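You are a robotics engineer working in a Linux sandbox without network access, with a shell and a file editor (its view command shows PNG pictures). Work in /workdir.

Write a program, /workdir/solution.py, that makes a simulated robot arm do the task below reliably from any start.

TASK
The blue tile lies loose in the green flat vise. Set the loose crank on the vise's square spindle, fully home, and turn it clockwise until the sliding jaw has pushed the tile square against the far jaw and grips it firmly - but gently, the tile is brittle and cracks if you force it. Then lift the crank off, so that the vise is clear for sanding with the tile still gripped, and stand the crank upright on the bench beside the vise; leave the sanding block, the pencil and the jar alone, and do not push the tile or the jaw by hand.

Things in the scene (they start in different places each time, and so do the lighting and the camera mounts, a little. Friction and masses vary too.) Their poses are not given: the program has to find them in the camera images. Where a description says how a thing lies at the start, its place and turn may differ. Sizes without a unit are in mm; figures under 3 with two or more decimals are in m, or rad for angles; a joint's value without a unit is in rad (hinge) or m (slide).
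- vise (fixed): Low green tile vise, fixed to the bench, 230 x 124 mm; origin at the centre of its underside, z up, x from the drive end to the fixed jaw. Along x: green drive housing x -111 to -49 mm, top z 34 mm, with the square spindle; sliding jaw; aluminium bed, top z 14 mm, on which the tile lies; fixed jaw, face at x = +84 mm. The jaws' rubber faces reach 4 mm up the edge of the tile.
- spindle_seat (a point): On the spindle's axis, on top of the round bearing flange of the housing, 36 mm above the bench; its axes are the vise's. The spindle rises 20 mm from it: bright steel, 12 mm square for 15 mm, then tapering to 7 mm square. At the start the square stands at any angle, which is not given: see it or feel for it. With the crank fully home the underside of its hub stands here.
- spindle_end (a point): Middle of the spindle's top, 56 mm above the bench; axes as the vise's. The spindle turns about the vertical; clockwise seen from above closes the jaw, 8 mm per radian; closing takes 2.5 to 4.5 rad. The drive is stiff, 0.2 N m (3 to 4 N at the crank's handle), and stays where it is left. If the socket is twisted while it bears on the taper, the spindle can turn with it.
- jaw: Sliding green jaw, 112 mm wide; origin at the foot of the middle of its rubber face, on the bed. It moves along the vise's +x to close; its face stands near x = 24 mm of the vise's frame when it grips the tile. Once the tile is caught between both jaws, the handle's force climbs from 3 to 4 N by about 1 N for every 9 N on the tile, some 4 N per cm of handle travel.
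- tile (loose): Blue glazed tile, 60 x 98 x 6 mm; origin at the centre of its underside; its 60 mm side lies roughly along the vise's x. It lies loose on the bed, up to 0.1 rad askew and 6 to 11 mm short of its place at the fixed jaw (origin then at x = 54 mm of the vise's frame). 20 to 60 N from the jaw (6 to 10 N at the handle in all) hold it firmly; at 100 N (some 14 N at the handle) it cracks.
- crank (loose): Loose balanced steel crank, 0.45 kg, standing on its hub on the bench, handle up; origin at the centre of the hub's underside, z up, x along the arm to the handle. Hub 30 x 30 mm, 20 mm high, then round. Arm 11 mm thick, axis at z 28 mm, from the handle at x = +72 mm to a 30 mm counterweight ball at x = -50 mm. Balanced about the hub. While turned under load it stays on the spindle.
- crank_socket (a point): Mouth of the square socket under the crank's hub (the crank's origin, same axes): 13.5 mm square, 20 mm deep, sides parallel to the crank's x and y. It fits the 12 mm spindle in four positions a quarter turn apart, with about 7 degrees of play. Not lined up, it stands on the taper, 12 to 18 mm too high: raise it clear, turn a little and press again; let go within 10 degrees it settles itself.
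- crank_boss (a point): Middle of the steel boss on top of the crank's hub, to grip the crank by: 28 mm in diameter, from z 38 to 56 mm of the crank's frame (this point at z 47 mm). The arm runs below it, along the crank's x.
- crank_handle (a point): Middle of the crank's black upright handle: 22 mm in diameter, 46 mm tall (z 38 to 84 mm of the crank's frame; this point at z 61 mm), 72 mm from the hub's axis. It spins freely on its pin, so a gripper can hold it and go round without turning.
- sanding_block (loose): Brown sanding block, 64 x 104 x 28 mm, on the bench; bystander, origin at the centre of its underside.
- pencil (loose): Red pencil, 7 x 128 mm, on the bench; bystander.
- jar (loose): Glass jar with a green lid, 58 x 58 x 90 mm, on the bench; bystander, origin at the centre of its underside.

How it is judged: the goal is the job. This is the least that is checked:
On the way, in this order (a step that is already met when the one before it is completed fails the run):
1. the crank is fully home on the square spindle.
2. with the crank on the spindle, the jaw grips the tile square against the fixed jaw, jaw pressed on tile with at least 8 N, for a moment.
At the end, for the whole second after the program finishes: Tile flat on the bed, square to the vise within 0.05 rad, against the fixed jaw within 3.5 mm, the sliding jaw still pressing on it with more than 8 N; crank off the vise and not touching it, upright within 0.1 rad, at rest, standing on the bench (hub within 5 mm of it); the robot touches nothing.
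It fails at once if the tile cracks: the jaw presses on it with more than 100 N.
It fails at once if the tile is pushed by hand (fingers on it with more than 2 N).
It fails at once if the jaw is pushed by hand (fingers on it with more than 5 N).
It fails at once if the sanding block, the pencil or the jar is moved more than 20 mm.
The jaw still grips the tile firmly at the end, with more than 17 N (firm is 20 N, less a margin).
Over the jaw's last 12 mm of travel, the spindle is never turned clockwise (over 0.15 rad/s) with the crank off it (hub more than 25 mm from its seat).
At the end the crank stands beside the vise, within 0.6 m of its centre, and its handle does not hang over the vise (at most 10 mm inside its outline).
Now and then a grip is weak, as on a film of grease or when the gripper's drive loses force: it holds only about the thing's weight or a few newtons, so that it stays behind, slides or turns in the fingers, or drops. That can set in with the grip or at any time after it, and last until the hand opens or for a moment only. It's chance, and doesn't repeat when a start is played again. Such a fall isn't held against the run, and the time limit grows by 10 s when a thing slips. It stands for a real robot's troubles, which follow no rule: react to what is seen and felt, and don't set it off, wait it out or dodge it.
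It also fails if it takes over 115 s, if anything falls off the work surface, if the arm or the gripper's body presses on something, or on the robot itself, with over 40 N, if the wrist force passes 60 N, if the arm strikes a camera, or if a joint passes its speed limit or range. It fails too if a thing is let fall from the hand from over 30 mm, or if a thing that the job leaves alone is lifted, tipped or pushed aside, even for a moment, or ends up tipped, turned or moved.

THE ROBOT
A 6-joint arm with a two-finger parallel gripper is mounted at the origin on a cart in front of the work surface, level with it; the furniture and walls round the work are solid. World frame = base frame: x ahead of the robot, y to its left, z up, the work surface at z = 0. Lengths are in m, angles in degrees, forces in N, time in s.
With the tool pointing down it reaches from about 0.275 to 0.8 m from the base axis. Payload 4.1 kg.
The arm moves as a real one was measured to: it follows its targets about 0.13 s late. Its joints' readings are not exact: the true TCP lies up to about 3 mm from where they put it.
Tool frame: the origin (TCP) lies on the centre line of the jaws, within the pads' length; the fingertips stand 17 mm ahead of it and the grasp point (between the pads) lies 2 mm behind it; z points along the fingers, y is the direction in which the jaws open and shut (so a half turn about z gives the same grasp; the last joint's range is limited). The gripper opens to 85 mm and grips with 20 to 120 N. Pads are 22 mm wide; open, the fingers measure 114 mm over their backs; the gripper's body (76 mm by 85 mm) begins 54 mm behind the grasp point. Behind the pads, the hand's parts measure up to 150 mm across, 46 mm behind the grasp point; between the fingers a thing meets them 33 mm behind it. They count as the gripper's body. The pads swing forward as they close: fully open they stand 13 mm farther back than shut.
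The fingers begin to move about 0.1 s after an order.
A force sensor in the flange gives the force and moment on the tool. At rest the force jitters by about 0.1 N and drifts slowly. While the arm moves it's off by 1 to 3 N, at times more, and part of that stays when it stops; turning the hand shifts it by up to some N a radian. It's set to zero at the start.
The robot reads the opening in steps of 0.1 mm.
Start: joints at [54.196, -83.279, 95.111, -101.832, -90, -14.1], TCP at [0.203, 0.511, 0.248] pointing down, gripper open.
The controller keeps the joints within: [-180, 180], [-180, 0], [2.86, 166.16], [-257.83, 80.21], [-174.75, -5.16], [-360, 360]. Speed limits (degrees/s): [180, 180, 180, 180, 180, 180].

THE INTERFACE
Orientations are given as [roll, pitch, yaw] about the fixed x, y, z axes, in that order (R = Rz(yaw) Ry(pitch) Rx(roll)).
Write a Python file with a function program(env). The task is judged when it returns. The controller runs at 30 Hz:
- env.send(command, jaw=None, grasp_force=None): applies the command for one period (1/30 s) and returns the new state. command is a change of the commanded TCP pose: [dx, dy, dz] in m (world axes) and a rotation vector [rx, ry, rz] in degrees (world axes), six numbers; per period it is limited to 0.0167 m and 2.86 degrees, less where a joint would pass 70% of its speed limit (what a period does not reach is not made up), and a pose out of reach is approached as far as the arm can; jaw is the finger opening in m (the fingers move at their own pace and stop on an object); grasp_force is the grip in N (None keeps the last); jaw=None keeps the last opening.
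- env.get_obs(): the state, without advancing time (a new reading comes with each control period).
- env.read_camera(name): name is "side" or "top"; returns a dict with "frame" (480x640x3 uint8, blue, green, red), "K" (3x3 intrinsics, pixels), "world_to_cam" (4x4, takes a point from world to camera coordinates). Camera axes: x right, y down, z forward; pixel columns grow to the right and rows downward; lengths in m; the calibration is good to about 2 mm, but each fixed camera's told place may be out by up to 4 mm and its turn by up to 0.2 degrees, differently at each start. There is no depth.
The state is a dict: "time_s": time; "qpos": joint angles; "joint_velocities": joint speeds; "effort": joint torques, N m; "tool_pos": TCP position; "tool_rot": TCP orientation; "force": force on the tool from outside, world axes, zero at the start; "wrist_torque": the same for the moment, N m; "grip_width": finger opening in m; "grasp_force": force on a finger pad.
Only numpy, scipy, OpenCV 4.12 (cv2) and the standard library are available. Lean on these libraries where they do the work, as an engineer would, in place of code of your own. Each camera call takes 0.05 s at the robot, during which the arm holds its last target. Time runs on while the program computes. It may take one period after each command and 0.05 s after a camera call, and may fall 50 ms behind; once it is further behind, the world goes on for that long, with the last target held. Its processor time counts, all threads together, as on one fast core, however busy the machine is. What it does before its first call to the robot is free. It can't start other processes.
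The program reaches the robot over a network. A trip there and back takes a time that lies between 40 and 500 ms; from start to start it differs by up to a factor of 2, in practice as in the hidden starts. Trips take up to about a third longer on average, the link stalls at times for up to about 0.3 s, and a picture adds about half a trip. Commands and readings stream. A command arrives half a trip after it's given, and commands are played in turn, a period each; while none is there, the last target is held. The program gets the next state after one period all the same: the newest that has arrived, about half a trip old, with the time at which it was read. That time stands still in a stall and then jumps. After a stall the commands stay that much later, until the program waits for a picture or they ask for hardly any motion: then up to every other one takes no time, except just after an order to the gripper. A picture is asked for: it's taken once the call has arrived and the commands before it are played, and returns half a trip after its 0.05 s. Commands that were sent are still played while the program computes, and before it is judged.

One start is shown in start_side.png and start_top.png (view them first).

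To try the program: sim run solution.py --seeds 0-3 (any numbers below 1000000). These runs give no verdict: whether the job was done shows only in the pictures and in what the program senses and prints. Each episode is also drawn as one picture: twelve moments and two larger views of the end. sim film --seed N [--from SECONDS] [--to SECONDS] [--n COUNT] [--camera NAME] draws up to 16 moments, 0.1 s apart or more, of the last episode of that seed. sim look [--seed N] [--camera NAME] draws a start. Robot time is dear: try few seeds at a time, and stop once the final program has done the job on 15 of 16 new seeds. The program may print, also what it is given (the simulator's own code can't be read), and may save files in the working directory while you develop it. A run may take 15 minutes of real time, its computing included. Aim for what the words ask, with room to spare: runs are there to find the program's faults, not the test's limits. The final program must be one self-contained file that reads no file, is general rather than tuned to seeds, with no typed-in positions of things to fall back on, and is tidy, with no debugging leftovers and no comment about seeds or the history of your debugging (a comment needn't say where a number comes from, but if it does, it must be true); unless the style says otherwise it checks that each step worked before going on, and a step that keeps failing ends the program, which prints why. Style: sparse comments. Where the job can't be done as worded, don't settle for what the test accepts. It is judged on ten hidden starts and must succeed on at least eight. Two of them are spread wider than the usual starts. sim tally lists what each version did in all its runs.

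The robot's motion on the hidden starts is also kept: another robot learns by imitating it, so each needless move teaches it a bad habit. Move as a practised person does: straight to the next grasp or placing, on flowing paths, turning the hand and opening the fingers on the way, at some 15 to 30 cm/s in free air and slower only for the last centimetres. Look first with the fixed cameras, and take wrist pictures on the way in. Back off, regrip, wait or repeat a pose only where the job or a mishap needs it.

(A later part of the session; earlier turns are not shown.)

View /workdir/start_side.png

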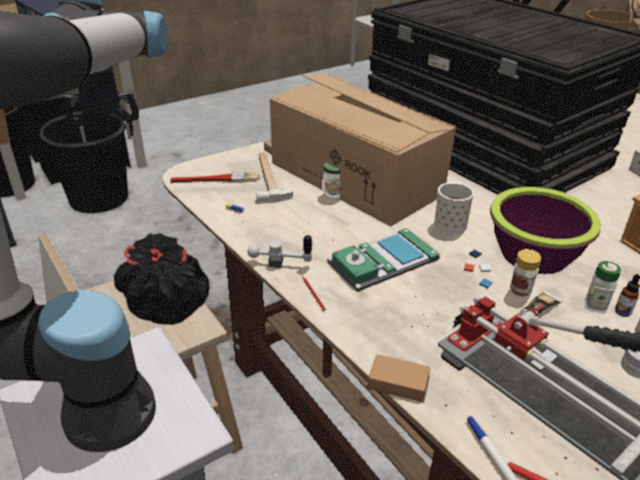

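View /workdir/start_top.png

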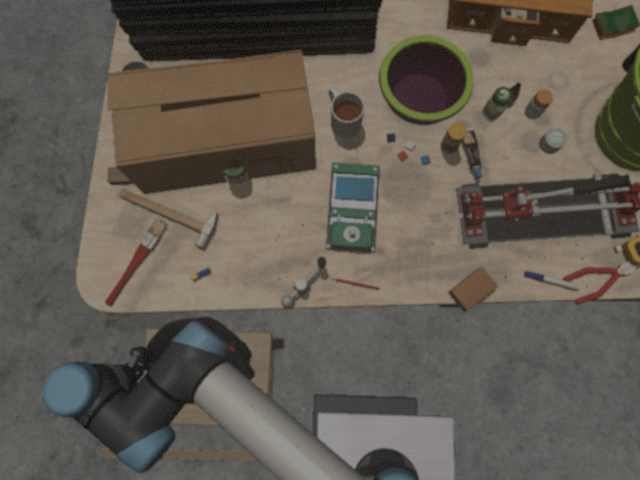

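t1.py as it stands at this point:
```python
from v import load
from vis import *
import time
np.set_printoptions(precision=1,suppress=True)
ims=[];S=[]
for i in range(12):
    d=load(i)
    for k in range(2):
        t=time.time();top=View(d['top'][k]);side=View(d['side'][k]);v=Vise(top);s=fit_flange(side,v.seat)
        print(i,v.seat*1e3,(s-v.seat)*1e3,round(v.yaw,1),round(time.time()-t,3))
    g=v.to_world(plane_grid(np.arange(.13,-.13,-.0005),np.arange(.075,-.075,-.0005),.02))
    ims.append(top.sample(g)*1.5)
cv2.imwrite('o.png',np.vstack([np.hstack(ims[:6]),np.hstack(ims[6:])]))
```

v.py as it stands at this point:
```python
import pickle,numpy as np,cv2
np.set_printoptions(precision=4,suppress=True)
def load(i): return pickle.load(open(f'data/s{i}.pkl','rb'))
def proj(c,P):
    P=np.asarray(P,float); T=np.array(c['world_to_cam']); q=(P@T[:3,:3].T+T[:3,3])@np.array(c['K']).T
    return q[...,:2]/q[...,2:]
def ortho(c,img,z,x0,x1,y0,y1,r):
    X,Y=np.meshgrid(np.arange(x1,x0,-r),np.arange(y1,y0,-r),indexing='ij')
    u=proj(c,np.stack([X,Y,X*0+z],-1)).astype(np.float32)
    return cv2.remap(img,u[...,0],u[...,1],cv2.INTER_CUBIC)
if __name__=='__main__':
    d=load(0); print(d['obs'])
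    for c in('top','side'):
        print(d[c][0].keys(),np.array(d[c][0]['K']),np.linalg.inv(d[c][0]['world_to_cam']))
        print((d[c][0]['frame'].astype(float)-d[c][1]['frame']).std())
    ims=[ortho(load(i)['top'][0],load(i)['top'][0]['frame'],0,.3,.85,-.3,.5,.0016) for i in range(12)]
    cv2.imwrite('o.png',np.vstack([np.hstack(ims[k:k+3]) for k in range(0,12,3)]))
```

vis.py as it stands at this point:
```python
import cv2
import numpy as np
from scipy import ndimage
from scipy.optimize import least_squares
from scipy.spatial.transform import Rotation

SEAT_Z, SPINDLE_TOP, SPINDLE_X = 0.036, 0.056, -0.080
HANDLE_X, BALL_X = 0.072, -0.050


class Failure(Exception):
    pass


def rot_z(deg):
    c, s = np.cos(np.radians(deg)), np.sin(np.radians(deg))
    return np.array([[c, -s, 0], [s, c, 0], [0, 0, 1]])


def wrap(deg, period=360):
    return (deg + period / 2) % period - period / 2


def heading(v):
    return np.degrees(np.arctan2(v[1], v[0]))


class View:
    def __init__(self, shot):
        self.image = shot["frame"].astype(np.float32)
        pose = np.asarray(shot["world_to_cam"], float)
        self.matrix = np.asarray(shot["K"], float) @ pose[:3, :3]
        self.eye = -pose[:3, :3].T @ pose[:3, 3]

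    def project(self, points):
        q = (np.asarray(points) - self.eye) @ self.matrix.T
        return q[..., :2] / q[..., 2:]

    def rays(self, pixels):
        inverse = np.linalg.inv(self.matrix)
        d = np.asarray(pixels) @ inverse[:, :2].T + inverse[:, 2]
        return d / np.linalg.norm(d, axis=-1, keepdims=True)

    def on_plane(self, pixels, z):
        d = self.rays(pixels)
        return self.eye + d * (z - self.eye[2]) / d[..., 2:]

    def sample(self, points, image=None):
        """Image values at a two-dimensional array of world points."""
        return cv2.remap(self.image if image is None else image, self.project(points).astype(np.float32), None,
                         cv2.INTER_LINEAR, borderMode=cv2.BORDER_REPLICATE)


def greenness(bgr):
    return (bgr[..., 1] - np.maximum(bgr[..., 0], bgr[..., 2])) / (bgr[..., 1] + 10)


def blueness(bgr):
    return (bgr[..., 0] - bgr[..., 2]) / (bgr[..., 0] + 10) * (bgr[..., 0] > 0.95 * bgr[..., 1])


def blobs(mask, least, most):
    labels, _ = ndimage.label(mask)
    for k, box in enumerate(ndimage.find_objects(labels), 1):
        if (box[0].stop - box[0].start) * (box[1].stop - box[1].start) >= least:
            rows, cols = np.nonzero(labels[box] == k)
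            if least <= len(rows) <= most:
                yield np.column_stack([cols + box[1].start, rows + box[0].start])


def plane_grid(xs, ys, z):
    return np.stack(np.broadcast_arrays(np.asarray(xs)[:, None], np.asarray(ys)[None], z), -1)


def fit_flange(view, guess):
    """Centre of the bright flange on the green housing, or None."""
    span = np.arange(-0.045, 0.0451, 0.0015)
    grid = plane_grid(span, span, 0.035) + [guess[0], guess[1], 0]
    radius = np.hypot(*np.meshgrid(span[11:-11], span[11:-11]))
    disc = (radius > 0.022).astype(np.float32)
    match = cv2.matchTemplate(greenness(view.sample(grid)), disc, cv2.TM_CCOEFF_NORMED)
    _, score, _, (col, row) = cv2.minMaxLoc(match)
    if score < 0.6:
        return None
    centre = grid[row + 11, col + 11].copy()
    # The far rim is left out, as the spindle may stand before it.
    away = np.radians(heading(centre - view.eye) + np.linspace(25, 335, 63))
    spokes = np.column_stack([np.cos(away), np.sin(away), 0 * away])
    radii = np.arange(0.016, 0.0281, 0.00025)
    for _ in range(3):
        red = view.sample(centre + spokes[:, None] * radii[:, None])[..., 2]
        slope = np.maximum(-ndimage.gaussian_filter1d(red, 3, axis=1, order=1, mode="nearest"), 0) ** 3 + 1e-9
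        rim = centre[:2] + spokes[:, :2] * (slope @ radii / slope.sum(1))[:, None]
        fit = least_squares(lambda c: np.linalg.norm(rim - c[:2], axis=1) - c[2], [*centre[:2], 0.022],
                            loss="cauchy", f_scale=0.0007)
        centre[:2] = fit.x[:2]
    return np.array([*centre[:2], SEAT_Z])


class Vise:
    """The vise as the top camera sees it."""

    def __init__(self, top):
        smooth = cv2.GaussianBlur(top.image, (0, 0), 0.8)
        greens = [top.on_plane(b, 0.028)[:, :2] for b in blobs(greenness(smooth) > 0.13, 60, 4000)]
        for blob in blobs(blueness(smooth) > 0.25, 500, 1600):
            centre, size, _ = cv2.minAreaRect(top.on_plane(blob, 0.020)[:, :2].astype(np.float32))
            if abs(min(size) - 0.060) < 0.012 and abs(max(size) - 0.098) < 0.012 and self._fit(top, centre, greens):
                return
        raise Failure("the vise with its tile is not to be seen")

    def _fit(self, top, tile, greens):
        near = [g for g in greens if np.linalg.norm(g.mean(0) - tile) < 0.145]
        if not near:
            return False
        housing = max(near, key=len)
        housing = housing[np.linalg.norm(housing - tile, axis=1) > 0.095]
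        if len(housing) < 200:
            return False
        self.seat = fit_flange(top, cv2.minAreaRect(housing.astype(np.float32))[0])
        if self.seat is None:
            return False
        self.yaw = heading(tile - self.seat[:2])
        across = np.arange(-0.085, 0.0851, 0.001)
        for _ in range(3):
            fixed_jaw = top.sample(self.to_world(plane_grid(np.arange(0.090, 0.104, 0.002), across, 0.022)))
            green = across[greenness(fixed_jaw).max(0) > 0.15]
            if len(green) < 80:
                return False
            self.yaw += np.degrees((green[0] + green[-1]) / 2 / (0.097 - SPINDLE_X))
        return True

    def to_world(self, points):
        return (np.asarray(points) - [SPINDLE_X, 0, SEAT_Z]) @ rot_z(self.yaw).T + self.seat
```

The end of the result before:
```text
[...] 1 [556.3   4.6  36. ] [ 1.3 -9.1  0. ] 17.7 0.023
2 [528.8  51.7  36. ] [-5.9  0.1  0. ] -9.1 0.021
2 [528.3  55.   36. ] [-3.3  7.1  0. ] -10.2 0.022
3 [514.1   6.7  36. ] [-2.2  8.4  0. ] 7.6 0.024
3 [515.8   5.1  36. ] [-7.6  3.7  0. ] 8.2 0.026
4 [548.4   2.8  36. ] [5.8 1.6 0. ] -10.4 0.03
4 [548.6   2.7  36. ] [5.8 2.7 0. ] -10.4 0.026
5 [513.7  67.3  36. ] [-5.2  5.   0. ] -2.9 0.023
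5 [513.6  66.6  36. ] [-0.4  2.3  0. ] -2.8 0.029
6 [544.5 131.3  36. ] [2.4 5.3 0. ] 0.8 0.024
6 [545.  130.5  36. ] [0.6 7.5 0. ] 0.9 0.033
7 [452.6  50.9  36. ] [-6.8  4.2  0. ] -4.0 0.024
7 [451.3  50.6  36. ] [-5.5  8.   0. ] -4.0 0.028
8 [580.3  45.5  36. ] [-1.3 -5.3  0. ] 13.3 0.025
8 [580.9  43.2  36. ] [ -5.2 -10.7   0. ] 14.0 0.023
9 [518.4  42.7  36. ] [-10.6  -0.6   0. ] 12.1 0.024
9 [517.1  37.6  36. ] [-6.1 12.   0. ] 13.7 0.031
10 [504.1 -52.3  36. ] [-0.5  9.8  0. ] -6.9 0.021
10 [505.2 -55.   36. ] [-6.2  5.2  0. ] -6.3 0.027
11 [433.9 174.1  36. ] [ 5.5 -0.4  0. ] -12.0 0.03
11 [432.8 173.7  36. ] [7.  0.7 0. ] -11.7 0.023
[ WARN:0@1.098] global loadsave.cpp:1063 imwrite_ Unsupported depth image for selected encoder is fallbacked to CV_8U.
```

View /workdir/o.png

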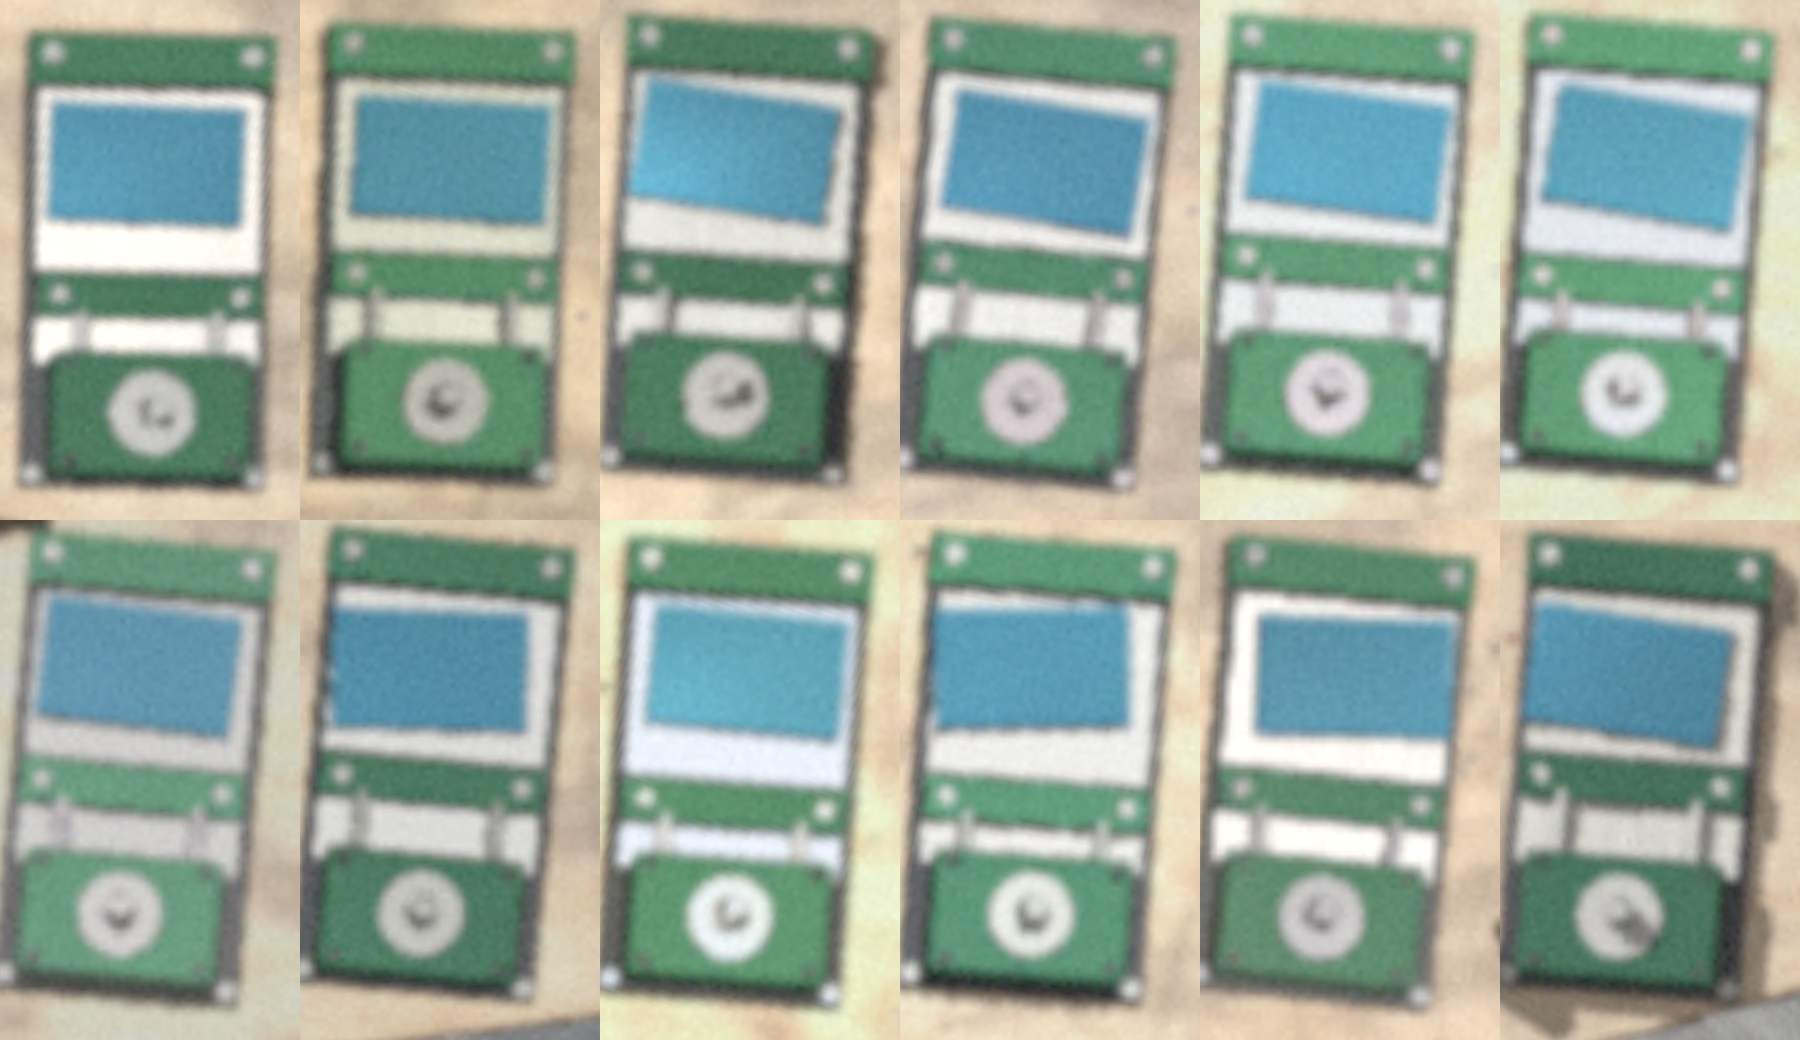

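```bash
cd /workdir; sed -i 's/grid\[row + 11, col + 11\]/grid[row + len(disc) \/\/ 2, col + len(disc) \/\/ 2]/' vis.py
cat >> t1.py <<'E'
m=np.mean(ims,0); cv2.imwrite('o2.png',cv2.resize(m,None,fx=2,fy=2).clip(0,255).astype(np.uint8))
E
python3 t1.py
```

View /workdir/o.png

```text
0 [476.9  -8.5  36. ] [-6.   0.2  0. ] 16.9 0.023
0 [476.9  -8.4  36. ] [-6.   0.1  0. ] 16.8 0.02
1 [561.4  11.3  36. ] [ 3.7 -8.2  0. ] 16.2 0.02
1 [561.5  11.2  36. ] [ 3.5 -8.1  0. ] 16.3 0.018
2 [539.5  65.9  36. ] [-0.5  7.   0. ] -14.3 0.018
2 [539.5  65.9  36. ] [-0.5  7.1  0. ] -14.3 0.016
3 [520.5  20.8  36. ] [-0.2  0.9  0. ] 3.1 0.02
3 [520.5  20.9  36. ] [-0.3  0.9  0. ] 3.3 0.019
4 [560.7  13.1  36. ] [ 2.9 -2.3  0. ] -14.4 0.017
4 [560.7  13.   36. ] [ 2.8 -2.3  0. ] -14.4 0.018
5 [524.2  80.   36. ] [1.8 4.  0. ] -7.3 0.018
5 [524.4  80.   36. ] [1.7 3.9 0. ] -7.2 0.018
6 [554.6 145.9  36. ] [3.4 4.9 0. ] -4.4 0.018
6 [554.6 145.9  36. ] [3.4 4.9 0. ] -4.3 0.018
7 [463.5  65.5  36. ] [-3.9  2.1  0. ] -9.2 0.016
7 [463.5  65.5  36. ] [-4.   2.2  0. ] -9.2 0.016
8 [585.7  57.   36. ] [ 1.5 -5.   0. ] 10.1 0.017
8 [585.7  57.1  36. ] [ 1.5 -5.1  0. ] 10.1 0.016
9 [524.1  51.2  36. ] [-9.5  1.9  0. ] 9.8 0.017
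9 [524.1  51.2  36. ] [-9.5  1.9  0. ] 9.8 0.017
10 [515.4 -40.   36. ] [-0.9  4.5  0. ] -11.4 0.018
10 [515.4 -39.9  36. ] [-0.8  4.4  0. ] -11.5 0.017
11 [445.4 186.2  36. ] [8.6 7.2 0. ] -16.8 0.016
11 [445.3 186.2  36. ] [8.6 7.1 0. ] -16.7 0.015
[ WARN:0@0.775] global loadsave.cpp:1063 imwrite_ Unsupported depth image for selected encoder is fallbacked to CV_8U.
```

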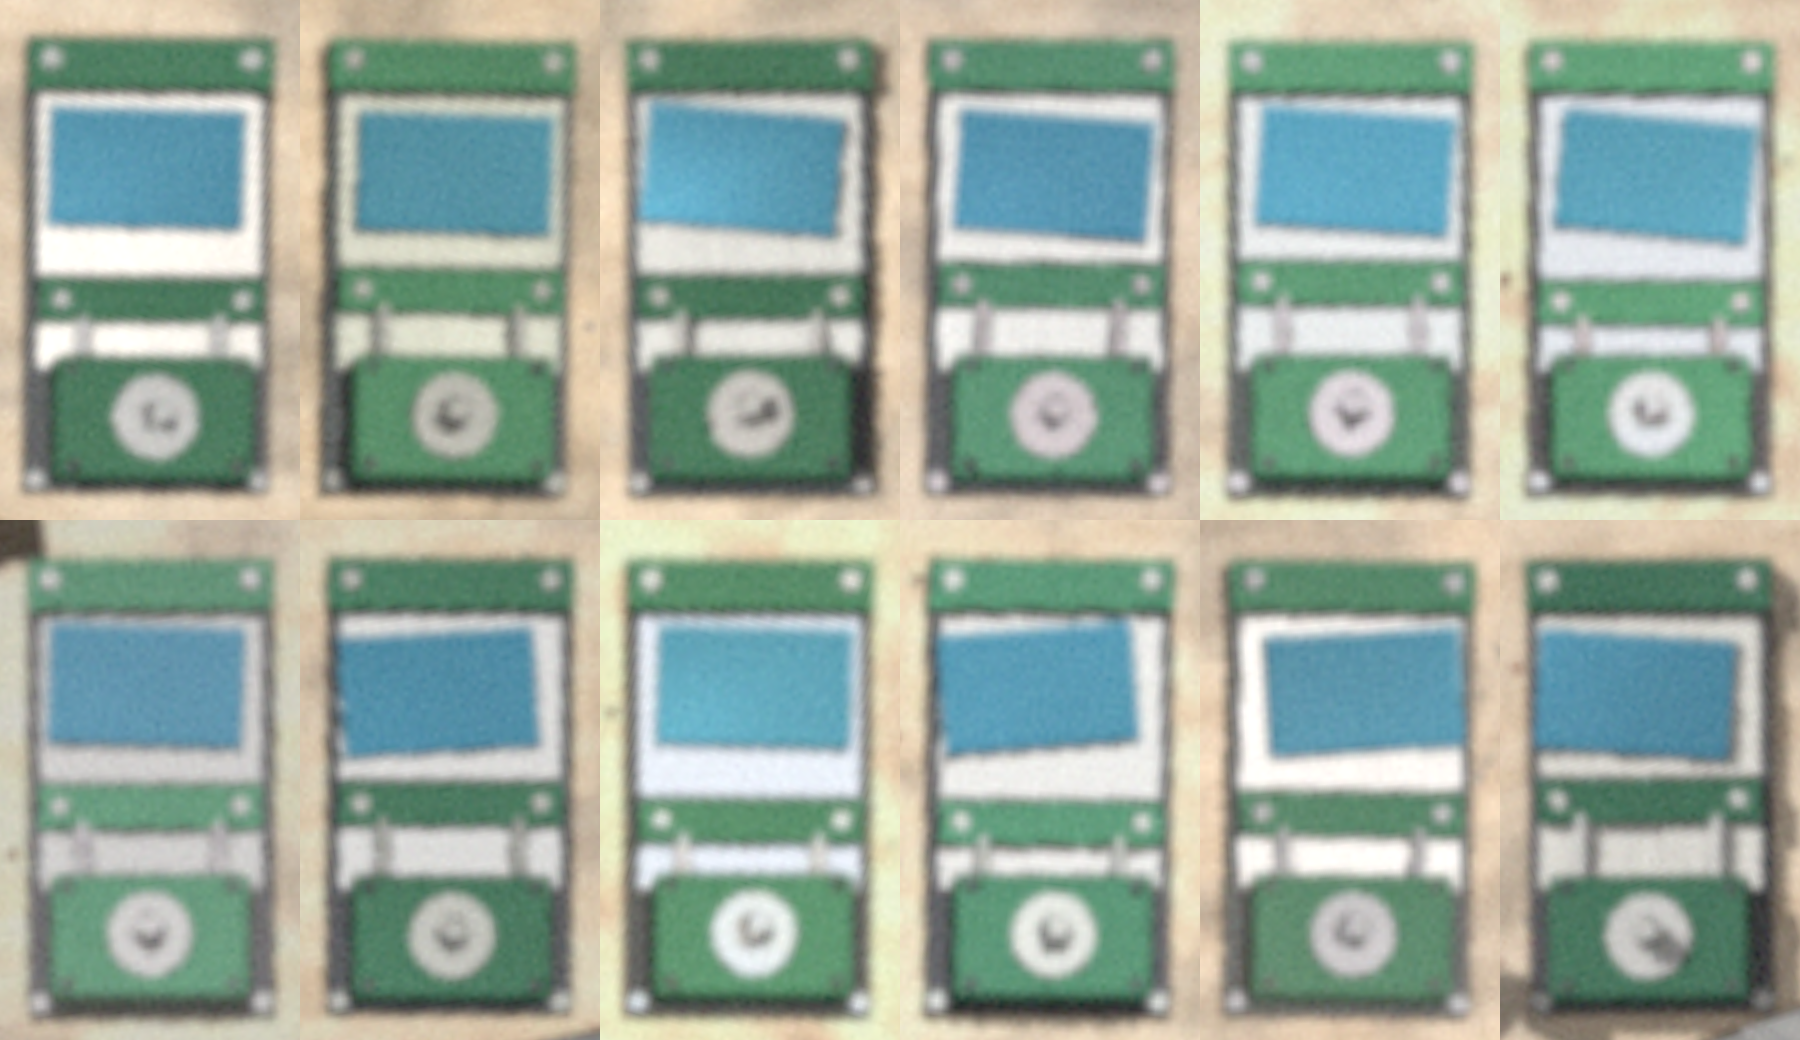

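```bash
cd /workdir; cat >> vis.py <<'E'


STEEL, HUB, HANDLE, HAND = range(4)
# Solids as (material, centre, half sizes, round axes), in mm.
CRANK = [(HUB, (0, 0, 10), (15, 15, 10), ""),
         (STEEL, (0, 0, 29), (15, 15, 9), "xy"),
         (STEEL, (0, 0, 47), (14, 14, 9), "xy"),
         (STEEL, (11, 0, 28), (61, 5.5, 5.5), "yz"),
         (STEEL, (-50, 0, 28), (15, 15, 15), "xyz"),
         (STEEL, (72, 0, 29), (9, 9, 9), "xy"),
         (HANDLE, (72, 0, 61), (11, 11, 18), "xy"),
         (HANDLE, (72, 0, 61), (8, 8, 23), "xy")]


def cast(solids, eye, rays):
    """Depth, material and normal where each ray (3 x n, mm) first meets the solids."""
    depth = np.full(rays.shape[1], np.inf)
    material = np.full(rays.shape[1], -1)
    normal = np.zeros(rays.shape)
    for kind, centre, half, round_axes in solids:
        half, offset = np.array(half, float)[:, None], eye - centre
        near = np.flatnonzero((offset @ rays) ** 2 > offset @ offset - (half ** 2).sum())
        o, d = offset[:, None] / half, rays[:, near] / half
        curved = np.array([axis in round_axes for axis in "xyz"])
        slabs = (-np.sign(d) - o) / d
        enter, leave = slabs.max(0), ((np.sign(d) - o) / d).min(0)
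        n = -np.sign(d) * (slabs == enter)
        if round_axes:
            a, b = (d[curved] ** 2).sum(0), (o[curved] * d[curved]).sum(0)
            root = np.sqrt(np.maximum(b * b - a * ((o[curved] ** 2).sum() - 1), 0))
            t = (-b - root) / a
            n = np.where(t >= enter, (o + t * d) * curved[:, None], n)
            enter, leave = np.maximum(enter, t), np.minimum(leave, (root - b) / a)
        hit = (enter < leave) & (enter < depth[near])
        depth[near[hit]], material[near[hit]], normal[:, near[hit]] = enter[hit], kind, n[:, hit]
    return depth, material, normal


def crank_points(pos, yaws, points):
    """World places (yaws x points x 3) of points given in mm in the crank's frame."""
    turns = Rotation.from_euler("z", np.reshape(yaws, (-1, 1)), degrees=True).as_matrix()
    return pos + np.asarray(points) * 1e-3 @ turns.transpose(0, 2, 1)


def spot_crank(top, side):
    """Rough hub place and yaw of a crank standing on the bench, best first."""
    handle = [(72, 0, z) for z in (50, 60, 70, 77)]
    steel = [(-56, 0, 34), (-50, 6, 34), (-50, -6, 34), (-44, 0, 34), (-26, 0, 30), (-6, 0, 56), (6, 0, 56),
             (0, 6, 56), (0, -6, 56), (28, 0, 30), (38, 0, 30), (48, 0, 30)]
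    beside = [(x, s * y, 28) for x, y in ((-50, 24), (-28, 20), (30, 18), (42, 18), (54, 20), (-72, 10))
              for s in (-1, 1)]
    shape = np.array(handle + steel + beside + [(0, 0, 4)], float) - (72, 0, 0)
    maps = []
    for view in (top, side):
        smooth = cv2.GaussianBlur(view.image, (0, 0), 1.0)
        value = smooth.max(2)
        dark = 1 - value / (cv2.morphologyEx(value, cv2.MORPH_CLOSE, np.ones((17, 17), np.uint8)) + 1)
        tint = (value - smooth.min(2)) / (value + 15)
        maps.append(np.dstack([dark, np.minimum(tint, 0.25), value]))
    yaws = np.arange(0, 360, 4.0)
    found = []
    for blob in blobs(maps[0][..., 0] > 0.62, 20, 260):
        foot = top.on_plane(blob.mean(0), 0.068) * [1, 1, 0]
        if not 0.2 < np.linalg.norm(foot) < 0.9:
            continue
        points = crank_points(foot, yaws, shape)
        score = 0
        for view, image in zip((top, side), maps):
            shifts = [0] if view is top else (-0.008, -0.004, 0, 0.004, 0.008)
            moved = points + plane_grid(shifts, shifts, 0).reshape(-1, 1, 1, 3)
            dark, tint, _ = view.sample(moved.reshape(-1, len(shape), 3), image).T
            fit = dark[:4].mean(0) + 0.5 * dark[-1] + 5 * (tint[16:-1].mean(0) - tint[4:16].mean(0)) \
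                - 2 * tint[4:16].mean(0) - 0.5 * dark[4:13].mean(0)
            score = score + fit.reshape(-1, len(yaws)).max(0)
        k = score.argmax()
        found.append((score[k], points[k, -1] * [1, 1, 0], yaws[k]))
    return sorted(found, key=lambda f: -f[0])


class Patch:
    """Part of a picture round the crank, to compare with rendered solids."""

    def __init__(self, view, pos, yaw):
        self.view = view
        corners = [(x, y, z) for x in (-75, 93) for y in (-25, 25) for z in (0, 85)]
        pixels = view.project(crank_points(pos, yaw, corners)[0])
        (c0, r0), (c1, r1) = np.clip([pixels.min(0) - 3, pixels.max(0) + 4], 0, (640, 480)).astype(int)
        self.box = np.s_[r0:r1, c0:c1]
        self.image = view.image[self.box]
        fine = np.meshgrid(np.arange(2 * c0, 2 * c1) / 2 - 0.25, np.arange(2 * r0, 2 * r1) / 2 - 0.25)
        self.rays = view.rays(np.stack(fine, -1)).reshape(-1, 3).T

    def layers(self, pos, yaw):
        turn = rot_z(yaw).T
        _, material, normal = cast(CRANK, turn @ (self.view.eye - pos) * 1e3, turn @ self.rays)
        layers = np.vstack([material == np.arange(3)[:, None], normal * (material == STEEL)]).T.astype(np.float32)
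        rows, cols = self.image.shape[:2]
        layers = cv2.resize(layers.reshape(2 * rows, 2 * cols, -1), (cols, rows), interpolation=cv2.INTER_AREA)
        return cv2.GaussianBlur(layers, (5, 5), 0.7).reshape(rows * cols, -1)


CHANNELS = np.array([[0.33, 0.33, 0.33], [1.4, 0, -1.4], [-0.8, 1.6, -0.8]], np.float32)


def fit_crank(view, pos, yaw, rounds=6, dbg=None):
    patch = Patch(view, pos, yaw)
    image = patch.image @ CHANNELS.T
    seen = image.reshape(-1, 3)
    weight = np.ones((len(seen), 1))
    pos = np.array(pos)
    for _ in range(rounds):
        layers = patch.layers(pos, yaw)
        cover = layers[:, :3].sum(1, keepdims=True)
        free = (cover < 0.02).astype(np.float32).reshape(image.shape[:2])
        back = cv2.GaussianBlur(image * free[..., None], (0, 0), 2.5) / (cv2.GaussianBlur(free, (0, 0), 2.5)[..., None] + 1e-9)
        back = back.reshape(-1, 3)
        colours = np.linalg.lstsq(layers * weight, (seen - (1 - cover) * back) * weight, rcond=None)[0]
        def paint(l):
            return l @ colours + (1 - l[:, :3].sum(1, keepdims=True)) * back
        model = paint(layers)
        weight = 1 / np.sqrt(1 + ((seen - model) ** 2).sum(1, keepdims=True) / 20 ** 2)
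        J = np.stack([((paint(patch.layers(pos + s[:3], yaw + s[3])) - paint(patch.layers(pos - s[:3], yaw - s[3]))) / 2 * weight).ravel() for s in np.array([[1e-3,0,0,0],[0,1e-3,0,0],[0,0,0,1]])], 1)
        step = 1.4 * np.linalg.lstsq(J, ((seen - model) * weight).ravel(), rcond=None)[0]
        pos[:2] += step[:2] * 1e-3; yaw += step[2]
    if dbg is not None:
        dbg.append(np.vstack([cv2.resize(x,(240,200),interpolation=cv2.INTER_CUBIC) for x in (patch.image,(model@np.linalg.inv(CHANNELS).T).reshape(image.shape).astype(np.float32))]))
    return pos, yaw, step
E
cat > t2.py <<'E'
from v import load
from vis import *
import time
np.set_printoptions(precision=1,suppress=True)
ims=[]
for i in range(12):
    d=load(i)
    top=View(d['top'][0]);side=View(d['side'][0]);v=Vise(top);s=fit_flange(side,v.seat)
    t=time.time();f=spot_crank(top,side);t1=time.time()
    p,y,st=fit_crank(top,*f[0][1:],dbg=ims);t2=time.time()
    p2,y2,st2=fit_crank(side,p+s-v.seat,y,dbg=ims)
    print(i,[round(float(x[0]),2) for x in f[:3]],len(f),p*1e3,(p-f[0][1])*1e3,round(y-f[0][2],1),'side',(p2-p-s+v.seat)*1e3,round(y2-y,1),st,st2,round(t1-t,2),round(t2-t1,2))
cv2.imwrite('o.png',np.vstack([np.hstack(ims[k:k+8]) for k in (0,8,16)]).clip(0,255).astype(np.uint8))
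E
OMP_NUM_THREADS=1 python3 t2.py
```

View /workdir/o.png

```text
0 [3.32, 2.23, 1.8] 14 [598.9 281.2   0. ] [0.4 0.4 0. ] -2.5 side [0.3 0.2 0. ] 0.1 [ 0.  -0.   0.1] [-0. -0.  0.] 0.1 0.16
1 [2.92, 1.97, 1.44] 16 [491.5 329.7   0. ] [0. 3. 0.] 1.9 side [ 0.7 -1.2  0. ] 0.6 [0. 0. 0.] [-0.  -0.   0.1] 0.11 0.16
2 [2.81, 2.07, 1.78] 16 [433.1 280.1   0. ] [-0.9  0.4  0. ] -2.8 side [0.4 0.7 0. ] 0.4 [0. 0. 0.] [ 0.  0. -0.] 0.1 0.16
3 [2.71, 2.08, 1.76] 14 [410.9 373.7   0. ] [1.3 0.9 0. ] 0.1 side [ 1.4 -1.1  0. ] -0.4 [ 0. -0. -0.] [-0. -0. -0.] 0.1 0.15
4 [2.48, 2.03, 1.94] 15 [436.  387.5   0. ] [4.1 1.8 0. ] 1.2 side [-0.7  2.   0. ] 0.8 [0.1 0.  0. ] [-0. -0.  0.] 0.1 0.16
5 [2.69, 1.61, 1.51] 18 [577.8 247.    0. ] [ 3.6 -0.2  0. ] 0.6 side [1.5 1.  0. ] 0.8 [ 0.  0. -0.] [0.1 0.  0.1] 0.11 0.14
6 [2.37, 1.95, 1.72] 13 [470.1 322.3   0. ] [ 3.6 -0.3  0. ] -1.7 side [1.7 0.1 0. ] 0.5 [ 0.1 -0.1 -0.1] [0.  0.1 0. ] 0.09 0.16
7 [2.92, 2.06, 1.84] 20 [511.9 332.6   0. ] [3.4 0.  0. ] -1.2 side [-0.4 -1.4  0. ] 1.7 [ 0.  -0.1 -0. ] [-0.2 -0.2  0.1] 0.11 0.16
8 [2.61, 1.26, 1.23] 15 [472.7 351.4   0. ] [3.6 1.4 0. ] -1.2 side [ 0.9 -0.6  0. ] -0.3 [ 0.2  0.3 -0.1] [ 0.  -0.1 -0.1] 0.1 0.16
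9 [2.35, 1.63, 1.46] 18 [418.7 282.7   0. ] [ 2.2 -0.   0. ] -0.9 side [-0.4 -0.8  0. ] -0.2 [ 0.   0.  -0.1] [0. 0. 0.] 0.11 0.15
10 [2.46, 1.46, 1.43] 13 [579.8 309.3   0. ] [ 3.2 -0.2  0. ] -0.3 side [1.2 1.  0. ] 0.4 [ 0. -0.  0.] [0.  0.1 0. ] 0.09 0.14
11 [2.5, 1.86, 1.84] 14 [417.  336.5   0. ] [ 0.2 -0.6  0. ] 2.3 side [-0.4  0.6  0. ] -0.2 [ 0. -0. -0.] [ 0.  0. -0.] 0.1 0.17
```

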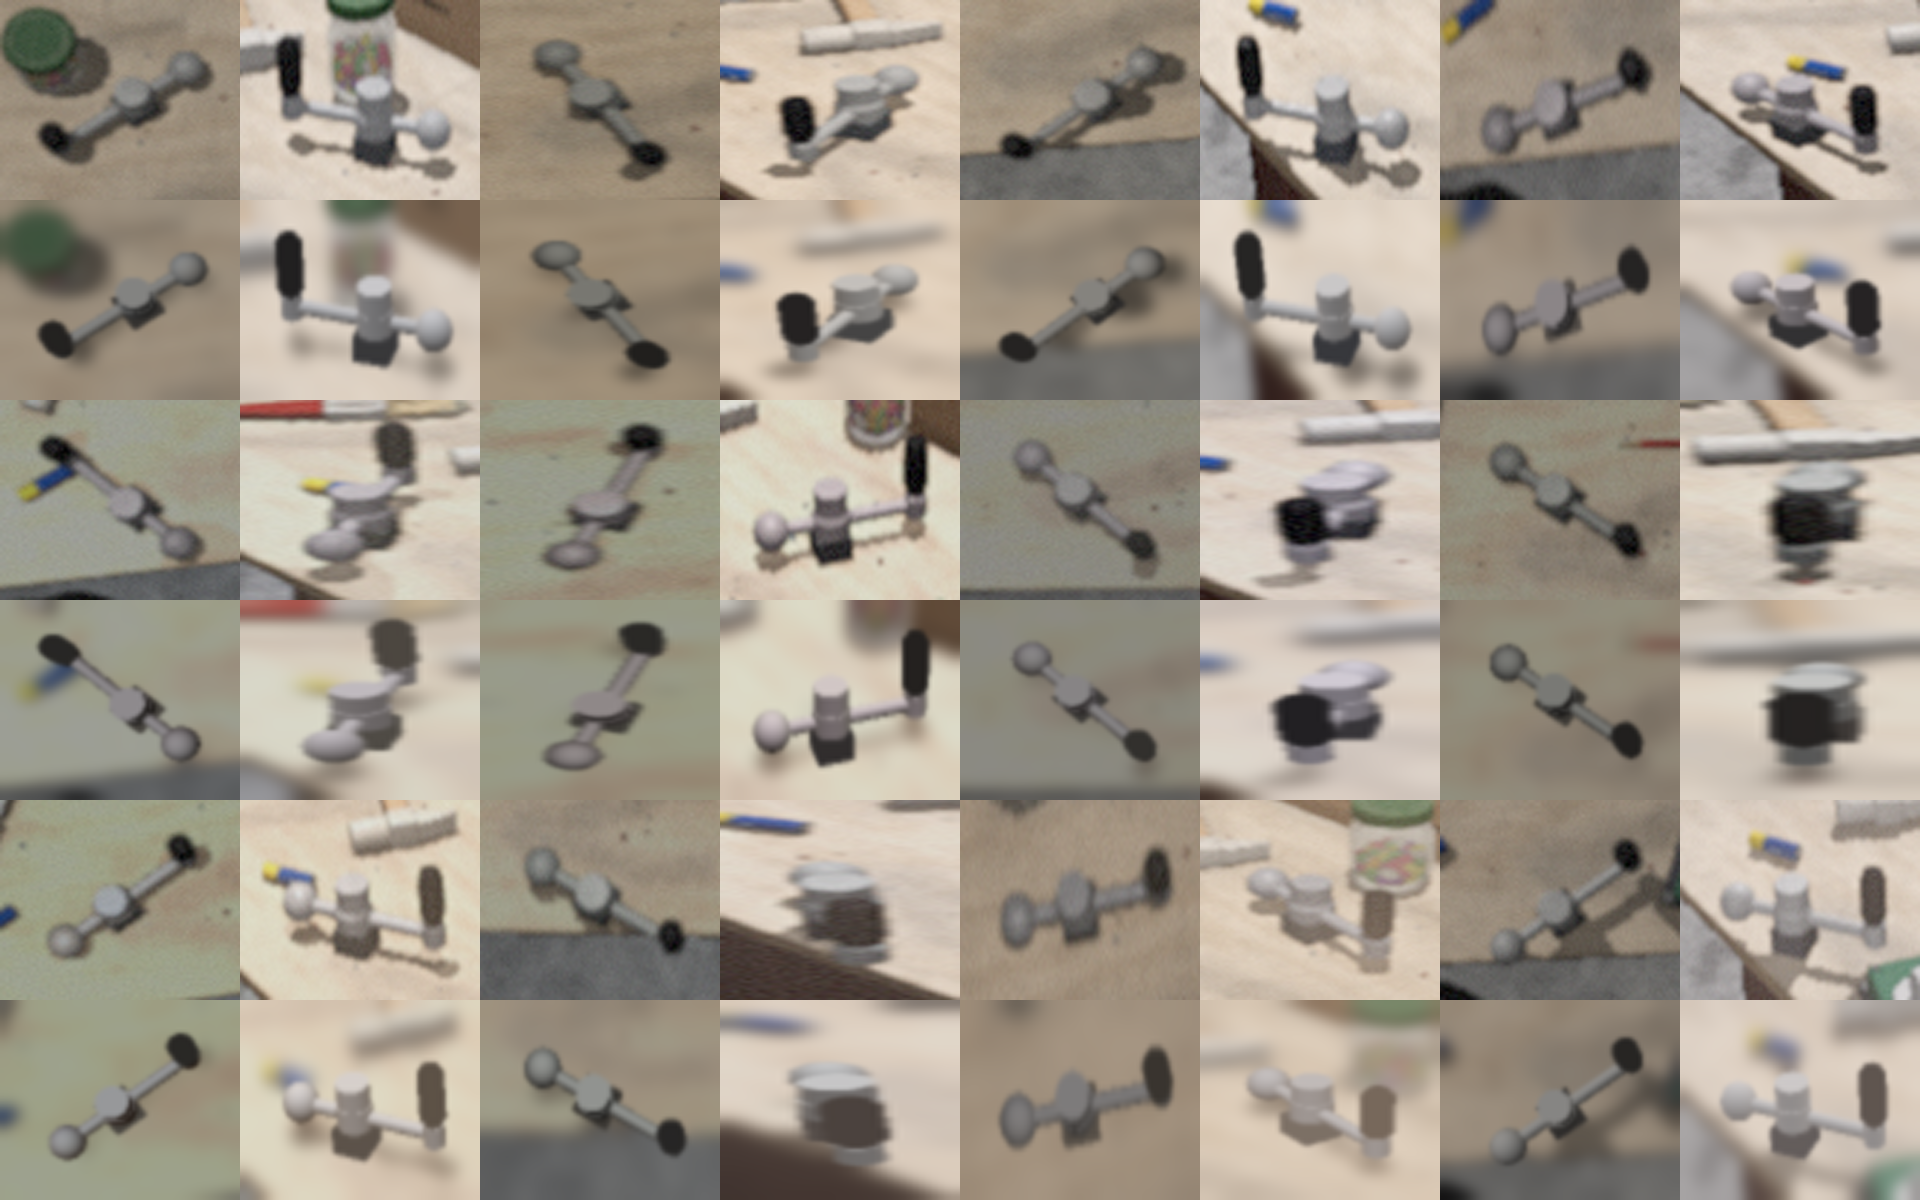

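```bash
cd /workdir; python3 - <<'E'
s=open('vis.py').read()
s=s.replace('''(11, 11, 18), "xy"),
         (HANDLE, (72, 0, 61), (8, 8, 23), "xy")]''','''(11, 11, 12), "xy"),
         (HANDLE, (72, 0, 49), (11, 11, 11), "xyz"),
         (HANDLE, (72, 0, 73), (11, 11, 11), "xyz")]''')
open('vis.py','w').write(s)
E
cat > arm0.py <<'E'

import pickle
LOG=[];PICS=[]
class Arm:
    def __init__(s,env):
        s.env=env;s.o=env.get_obs();s.p=np.array([*s.o['tool_pos'],s.o['tool_rot'][2]]);s.tag=''
    def step(s,p=None,**k):
        p=s.p if p is None else np.array(p,float)
        d=p-s.p;s.p=p.copy()
        s.o=s.env.send([d[0],d[1],d[2],0,0,d[3]],**k);LOG.append((s.tag,s.p.copy(),s.o))
    def wait(s,n,**k):
        for _ in range(n): s.step(**k);k={}
    def move(s,p,v=.2,**k):
        p=np.array(p,float);a=s.p.copy();n=int(30*max(.4,1.5*np.linalg.norm((p-a)[:3])/v,1.5*abs(p[3]-a[3])/75))
        for u in np.arange(1,n+1)/n: s.step(a+(p-a)*u*u*(3-2*u),**k);k={}
    def pic(s,tag):
        s.wait(8);a=s.env.read_camera('side');b=s.env.read_camera('top');s.step();PICS.append((tag,s.o,a,b))
E
cat > e1.py <<'E'
def program(env):
    try: run(env)
    finally: pickle.dump((LOG,PICS),open('/workdir/data/e1_%.5f.pkl'%PICS[0][3]['world_to_cam'][0][3],'wb'))
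def run(env):
    a=Arm(env);a.pic('start');side,top=View(PICS[0][2]),View(PICS[0][3])
    v=Vise(top);s=fit_flange(side,v.seat);f=spot_crank(top,side)
    p,y,_=fit_crank(top,*f[0][1:]);p2,y2,_=fit_crank(side,p+s-v.seat,y)
    c=(p+p2)/2;seat=(s+v.seat)/2
    yaw=60+wrap(y-60,180);H=.050
    print(p,p2,y,y2,v.seat,s,yaw)
    a.tag='go';a.move([*c[:2],.095,yaw],jaw=.055);a.pic('pre')
    a.move([*c[:2],H,yaw],.1);a.pic('open');a.tag='close';a.wait(30,jaw=0,grasp_force=80);a.pic('closed');print(a.o)
    a.tag='lift';a.move([*c[:2],H+.066,yaw],.1);a.pic('lift')
    y0=heading(seat-side.eye)+90;y0=yaw+wrap(y0-yaw,180)
    a.tag='carry'
    for d in(-50,50,0):
        a.move([*seat[:2],H+.066,y0+d]);a.pic('hover')
    a.move([*seat[:2],H+.062,yaw]);a.pic('hover')
    a.tag='down';f0=a.o['force'].copy()
    while a.p[2]>H+.034 and a.o['force'][2]-f0[2]<5: a.step(a.p-[0,0,.002/30,0])
    a.tag='hold';a.wait(20);a.pic('contact');print(a.p,a.o)
    a.tag='up';a.move(a.p+[0,0,.01,0],.01)
E
cat vis.py arm0.py e1.py > x.py; sim run x.py --seeds 1-3
```

```text
seed 1: ran (29.22 s, 0.43 s of it while the program computed)
  peaks (forces smoothed over 0.04 s; joint_speed as a share of its limit): {'wrist_N': 7.67, 'joint_speed': 0.41}
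  printed:
    [0.49163099 0.32971591 0.        ] [0.49579134 0.32020388 0.        ] 209.81915715917492 210.44069796708771 [0.56135006 0.01123255 0.036     ] [0.56496783 0.00308972 0.036     ] 29.81915715917492
    {'time_s': 8.1083, 'qpos': array([  20.24970358,  -66.38839054,  105.20330178, -128.8721883 ,
            -89.99677271,   -9.57068701]), 'joint_velocities': array([ 0.0052722 , -0.06018273,  0.08548449,  0.01519174, -0.16849441,
            0.13856869]), 'effort': array([-7.98829418e-02, -3.37907162e+01, -1.68959975e+01, -2.22867680e+00,
           -6.53032055e-02,  7.31487320e-03]), 'tool_pos': array([0.49394021, 0.32506439, 0.05041158]), 'tool_rot': array([ 1.79993659e+02, -5.70164117e-02,  2.98203954e+01]), 'force': array([-2.93565187, -1.18888083,  5.47363648]), 'wrist_torque': array([-0.02759084,  0.25354918,  0.00035691]), 'grasp_force': 74.99731809124626, 'grip_width': 0.026195999999999997}
    [5.63158943e-01 7.16113718e-03 1.02400000e-01 2.98191572e+01] {'time_s': 26.3167, 'qpos': array([ -13.01530927,  -73.93837   ,  106.76747656, -122.81556603,
            -89.952082  ,  -42.85495124]), 'joint_velocities': array([ 0.02061915,  0.10526391, -0.05342071,  0.0817938 ,  0.04149105,
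           -0.08921639]), 'effort': array([-2.10950659e+00, -3.10253232e+01, -1.99606087e+01, -3.05356244e+00,
           -1.01845129e+00,  2.51810479e-03]), 'tool_pos': array([0.56309508, 0.0075941 , 0.10246946]), 'tool_rot': array([-1.79955663e+02, -2.26649050e-02,  2.98396275e+01]), 'force': array([-3.61080226,  3.51418105,  3.59558443]), 'wrist_torque': array([1.18434768, 0.58573303, 0.01219441]), 'grasp_force': 75.9917836060049, 'grip_width': 0.026195999999999997}
seed 2: ran (26.28 s, 0.45 s of it while the program computed)
  peaks (forces smoothed over 0.04 s; joint_speed as a share of its limit): {'wrist_N': 10.51, 'joint_speed': 0.41}
  printed:
    [0.43320767 0.28033847 0.        ] [0.43288889 0.28735705 0.        ] 128.9157968074293 129.5576866523503 [0.53943509 0.06602138 0.036     ] [0.53905142 0.07296978 0.036     ] 128.9157968074293
    {'time_s': 8.2083, 'qpos': array([  18.24618476,  -74.67336026,  117.42999194, -132.82765973,
            -90.00158556, -110.67069424]), 'joint_velocities': array([ 0.02442995,  0.11754034, -0.0634339 ,  0.02808434,  0.06235644,
            0.05417866]), 'effort': array([-1.94417105e-01, -2.58536647e+01, -1.54115052e+01, -2.23537051e+00,
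            3.97702837e-02, -2.01311257e-03]), 'tool_pos': array([0.43336073, 0.28395569, 0.05048567]), 'tool_rot': array([1.79934104e+02, 2.65561192e-02, 1.28916863e+02]), 'force': array([-1.18529198,  0.5360631 ,  8.59365305]), 'wrist_torque': array([-0.20966082,  0.49735161,  0.01105805]), 'grasp_force': 75.69323460920714, 'grip_width': 0.026195999999999997}
    [5.39243259e-01 6.94955804e-02 1.05866667e-01 1.28915797e+02] {'time_s': 23.3417, 'qpos': array([  -6.92293445,  -76.61293698,  109.68612357, -123.09746127,
            -90.0077735 , -135.8391259 ]), 'joint_velocities': array([-0.06727796, -0.00755538, -0.11514053,  0.11745825, -0.15235558,
            0.00527563]), 'effort': array([-1.30872398e-01, -2.74786915e+01, -1.86663529e+01, -2.78784623e+00,
            1.86467766e-01, -4.17838272e-03]), 'tool_pos': array([0.53929918, 0.06946769, 0.1061761 ]), 'tool_rot': array([1.79988665e+02, 2.28299399e-02, 1.28916188e+02]), 'force': array([-2.41408739,  0.42314324,  6.31137859]), 'wrist_torque': array([-0.07521646,  0.88131567, -0.01179261]), 'grasp_force': 77.24766704253852, 'grip_width': 0.026047999999999998}
seed 3: ran (29.73 s, 0.41 s of it while the program computed)
  peaks (forces smoothed over 0.04 s; joint_speed as a share of its limit): {'wrist_N': 6.84, 'joint_speed': 0.41}
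  printed:
    [0.41088842 0.37379744 0.        ] [0.41182692 0.37282706 0.        ] 284.41057295475855 283.5409608929444 [0.5204139  0.02091601 0.036     ] [0.52026132 0.02177213 0.036     ] 104.41057295475855
    {'time_s': 7.8667, 'qpos': array([  28.26652905,  -70.3679262 ,  111.26542443, -130.9465247 ,
            -89.99814781,  -76.14609097]), 'joint_velocities': array([-0.04848931,  0.05214013,  0.20040163, -0.14298891, -0.03725172,
           -0.00751924]), 'effort': array([-1.32097719e-01, -3.08724608e+01, -1.66588025e+01, -2.27985005e+00,
           -3.95601843e-02,  5.92753834e-03]), 'tool_pos': array([0.41154213, 0.37343434, 0.05033475]), 'tool_rot': array([ 1.79952843e+02, -1.35375493e-02,  1.04412626e+02]), 'force': array([-1.33708117, -0.90588498,  4.81343487]), 'wrist_torque': array([-0.08260491,  0.23380748,  0.00623852]), 'grasp_force': 75.57455016067252, 'grip_width': 0.026047999999999998}
    [5.20337611e-01 2.13440721e-02 1.01400000e-01 1.04410573e+02] {'time_s': 26.7917, 'qpos': array([ -12.57802788,  -79.09911545,  113.64778295, -124.60731965,
            -90.04765136, -116.97345917]), 'joint_velocities': array([ 0.0887933 ,  0.0453858 , -0.10310293, -0.03229283,  0.10944971,
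           -0.01325417]), 'effort': array([ 1.67639725e+00, -2.61104689e+01, -1.76982178e+01, -2.03628979e+00,
            1.00064476e+00,  1.48467719e-02]), 'tool_pos': array([0.52055388, 0.02092855, 0.10172823]), 'tool_rot': array([1.79969342e+02, 6.90709883e-02, 1.04395388e+02]), 'force': array([-1.64988168, -3.04710529,  3.3294298 ]), 'wrist_torque': array([-0.99311443,  0.14518613,  0.01926075]), 'grasp_force': 77.28355069295503, 'grip_width': 0.026047999999999998}
seed 1 drawn, picture: /workdir/pics/film_15_1.png
seed 2 drawn, picture: /workdir/pics/film_15_2.png
seed 3 drawn, picture: /workdir/pics/film_15_3.png
3 run
```

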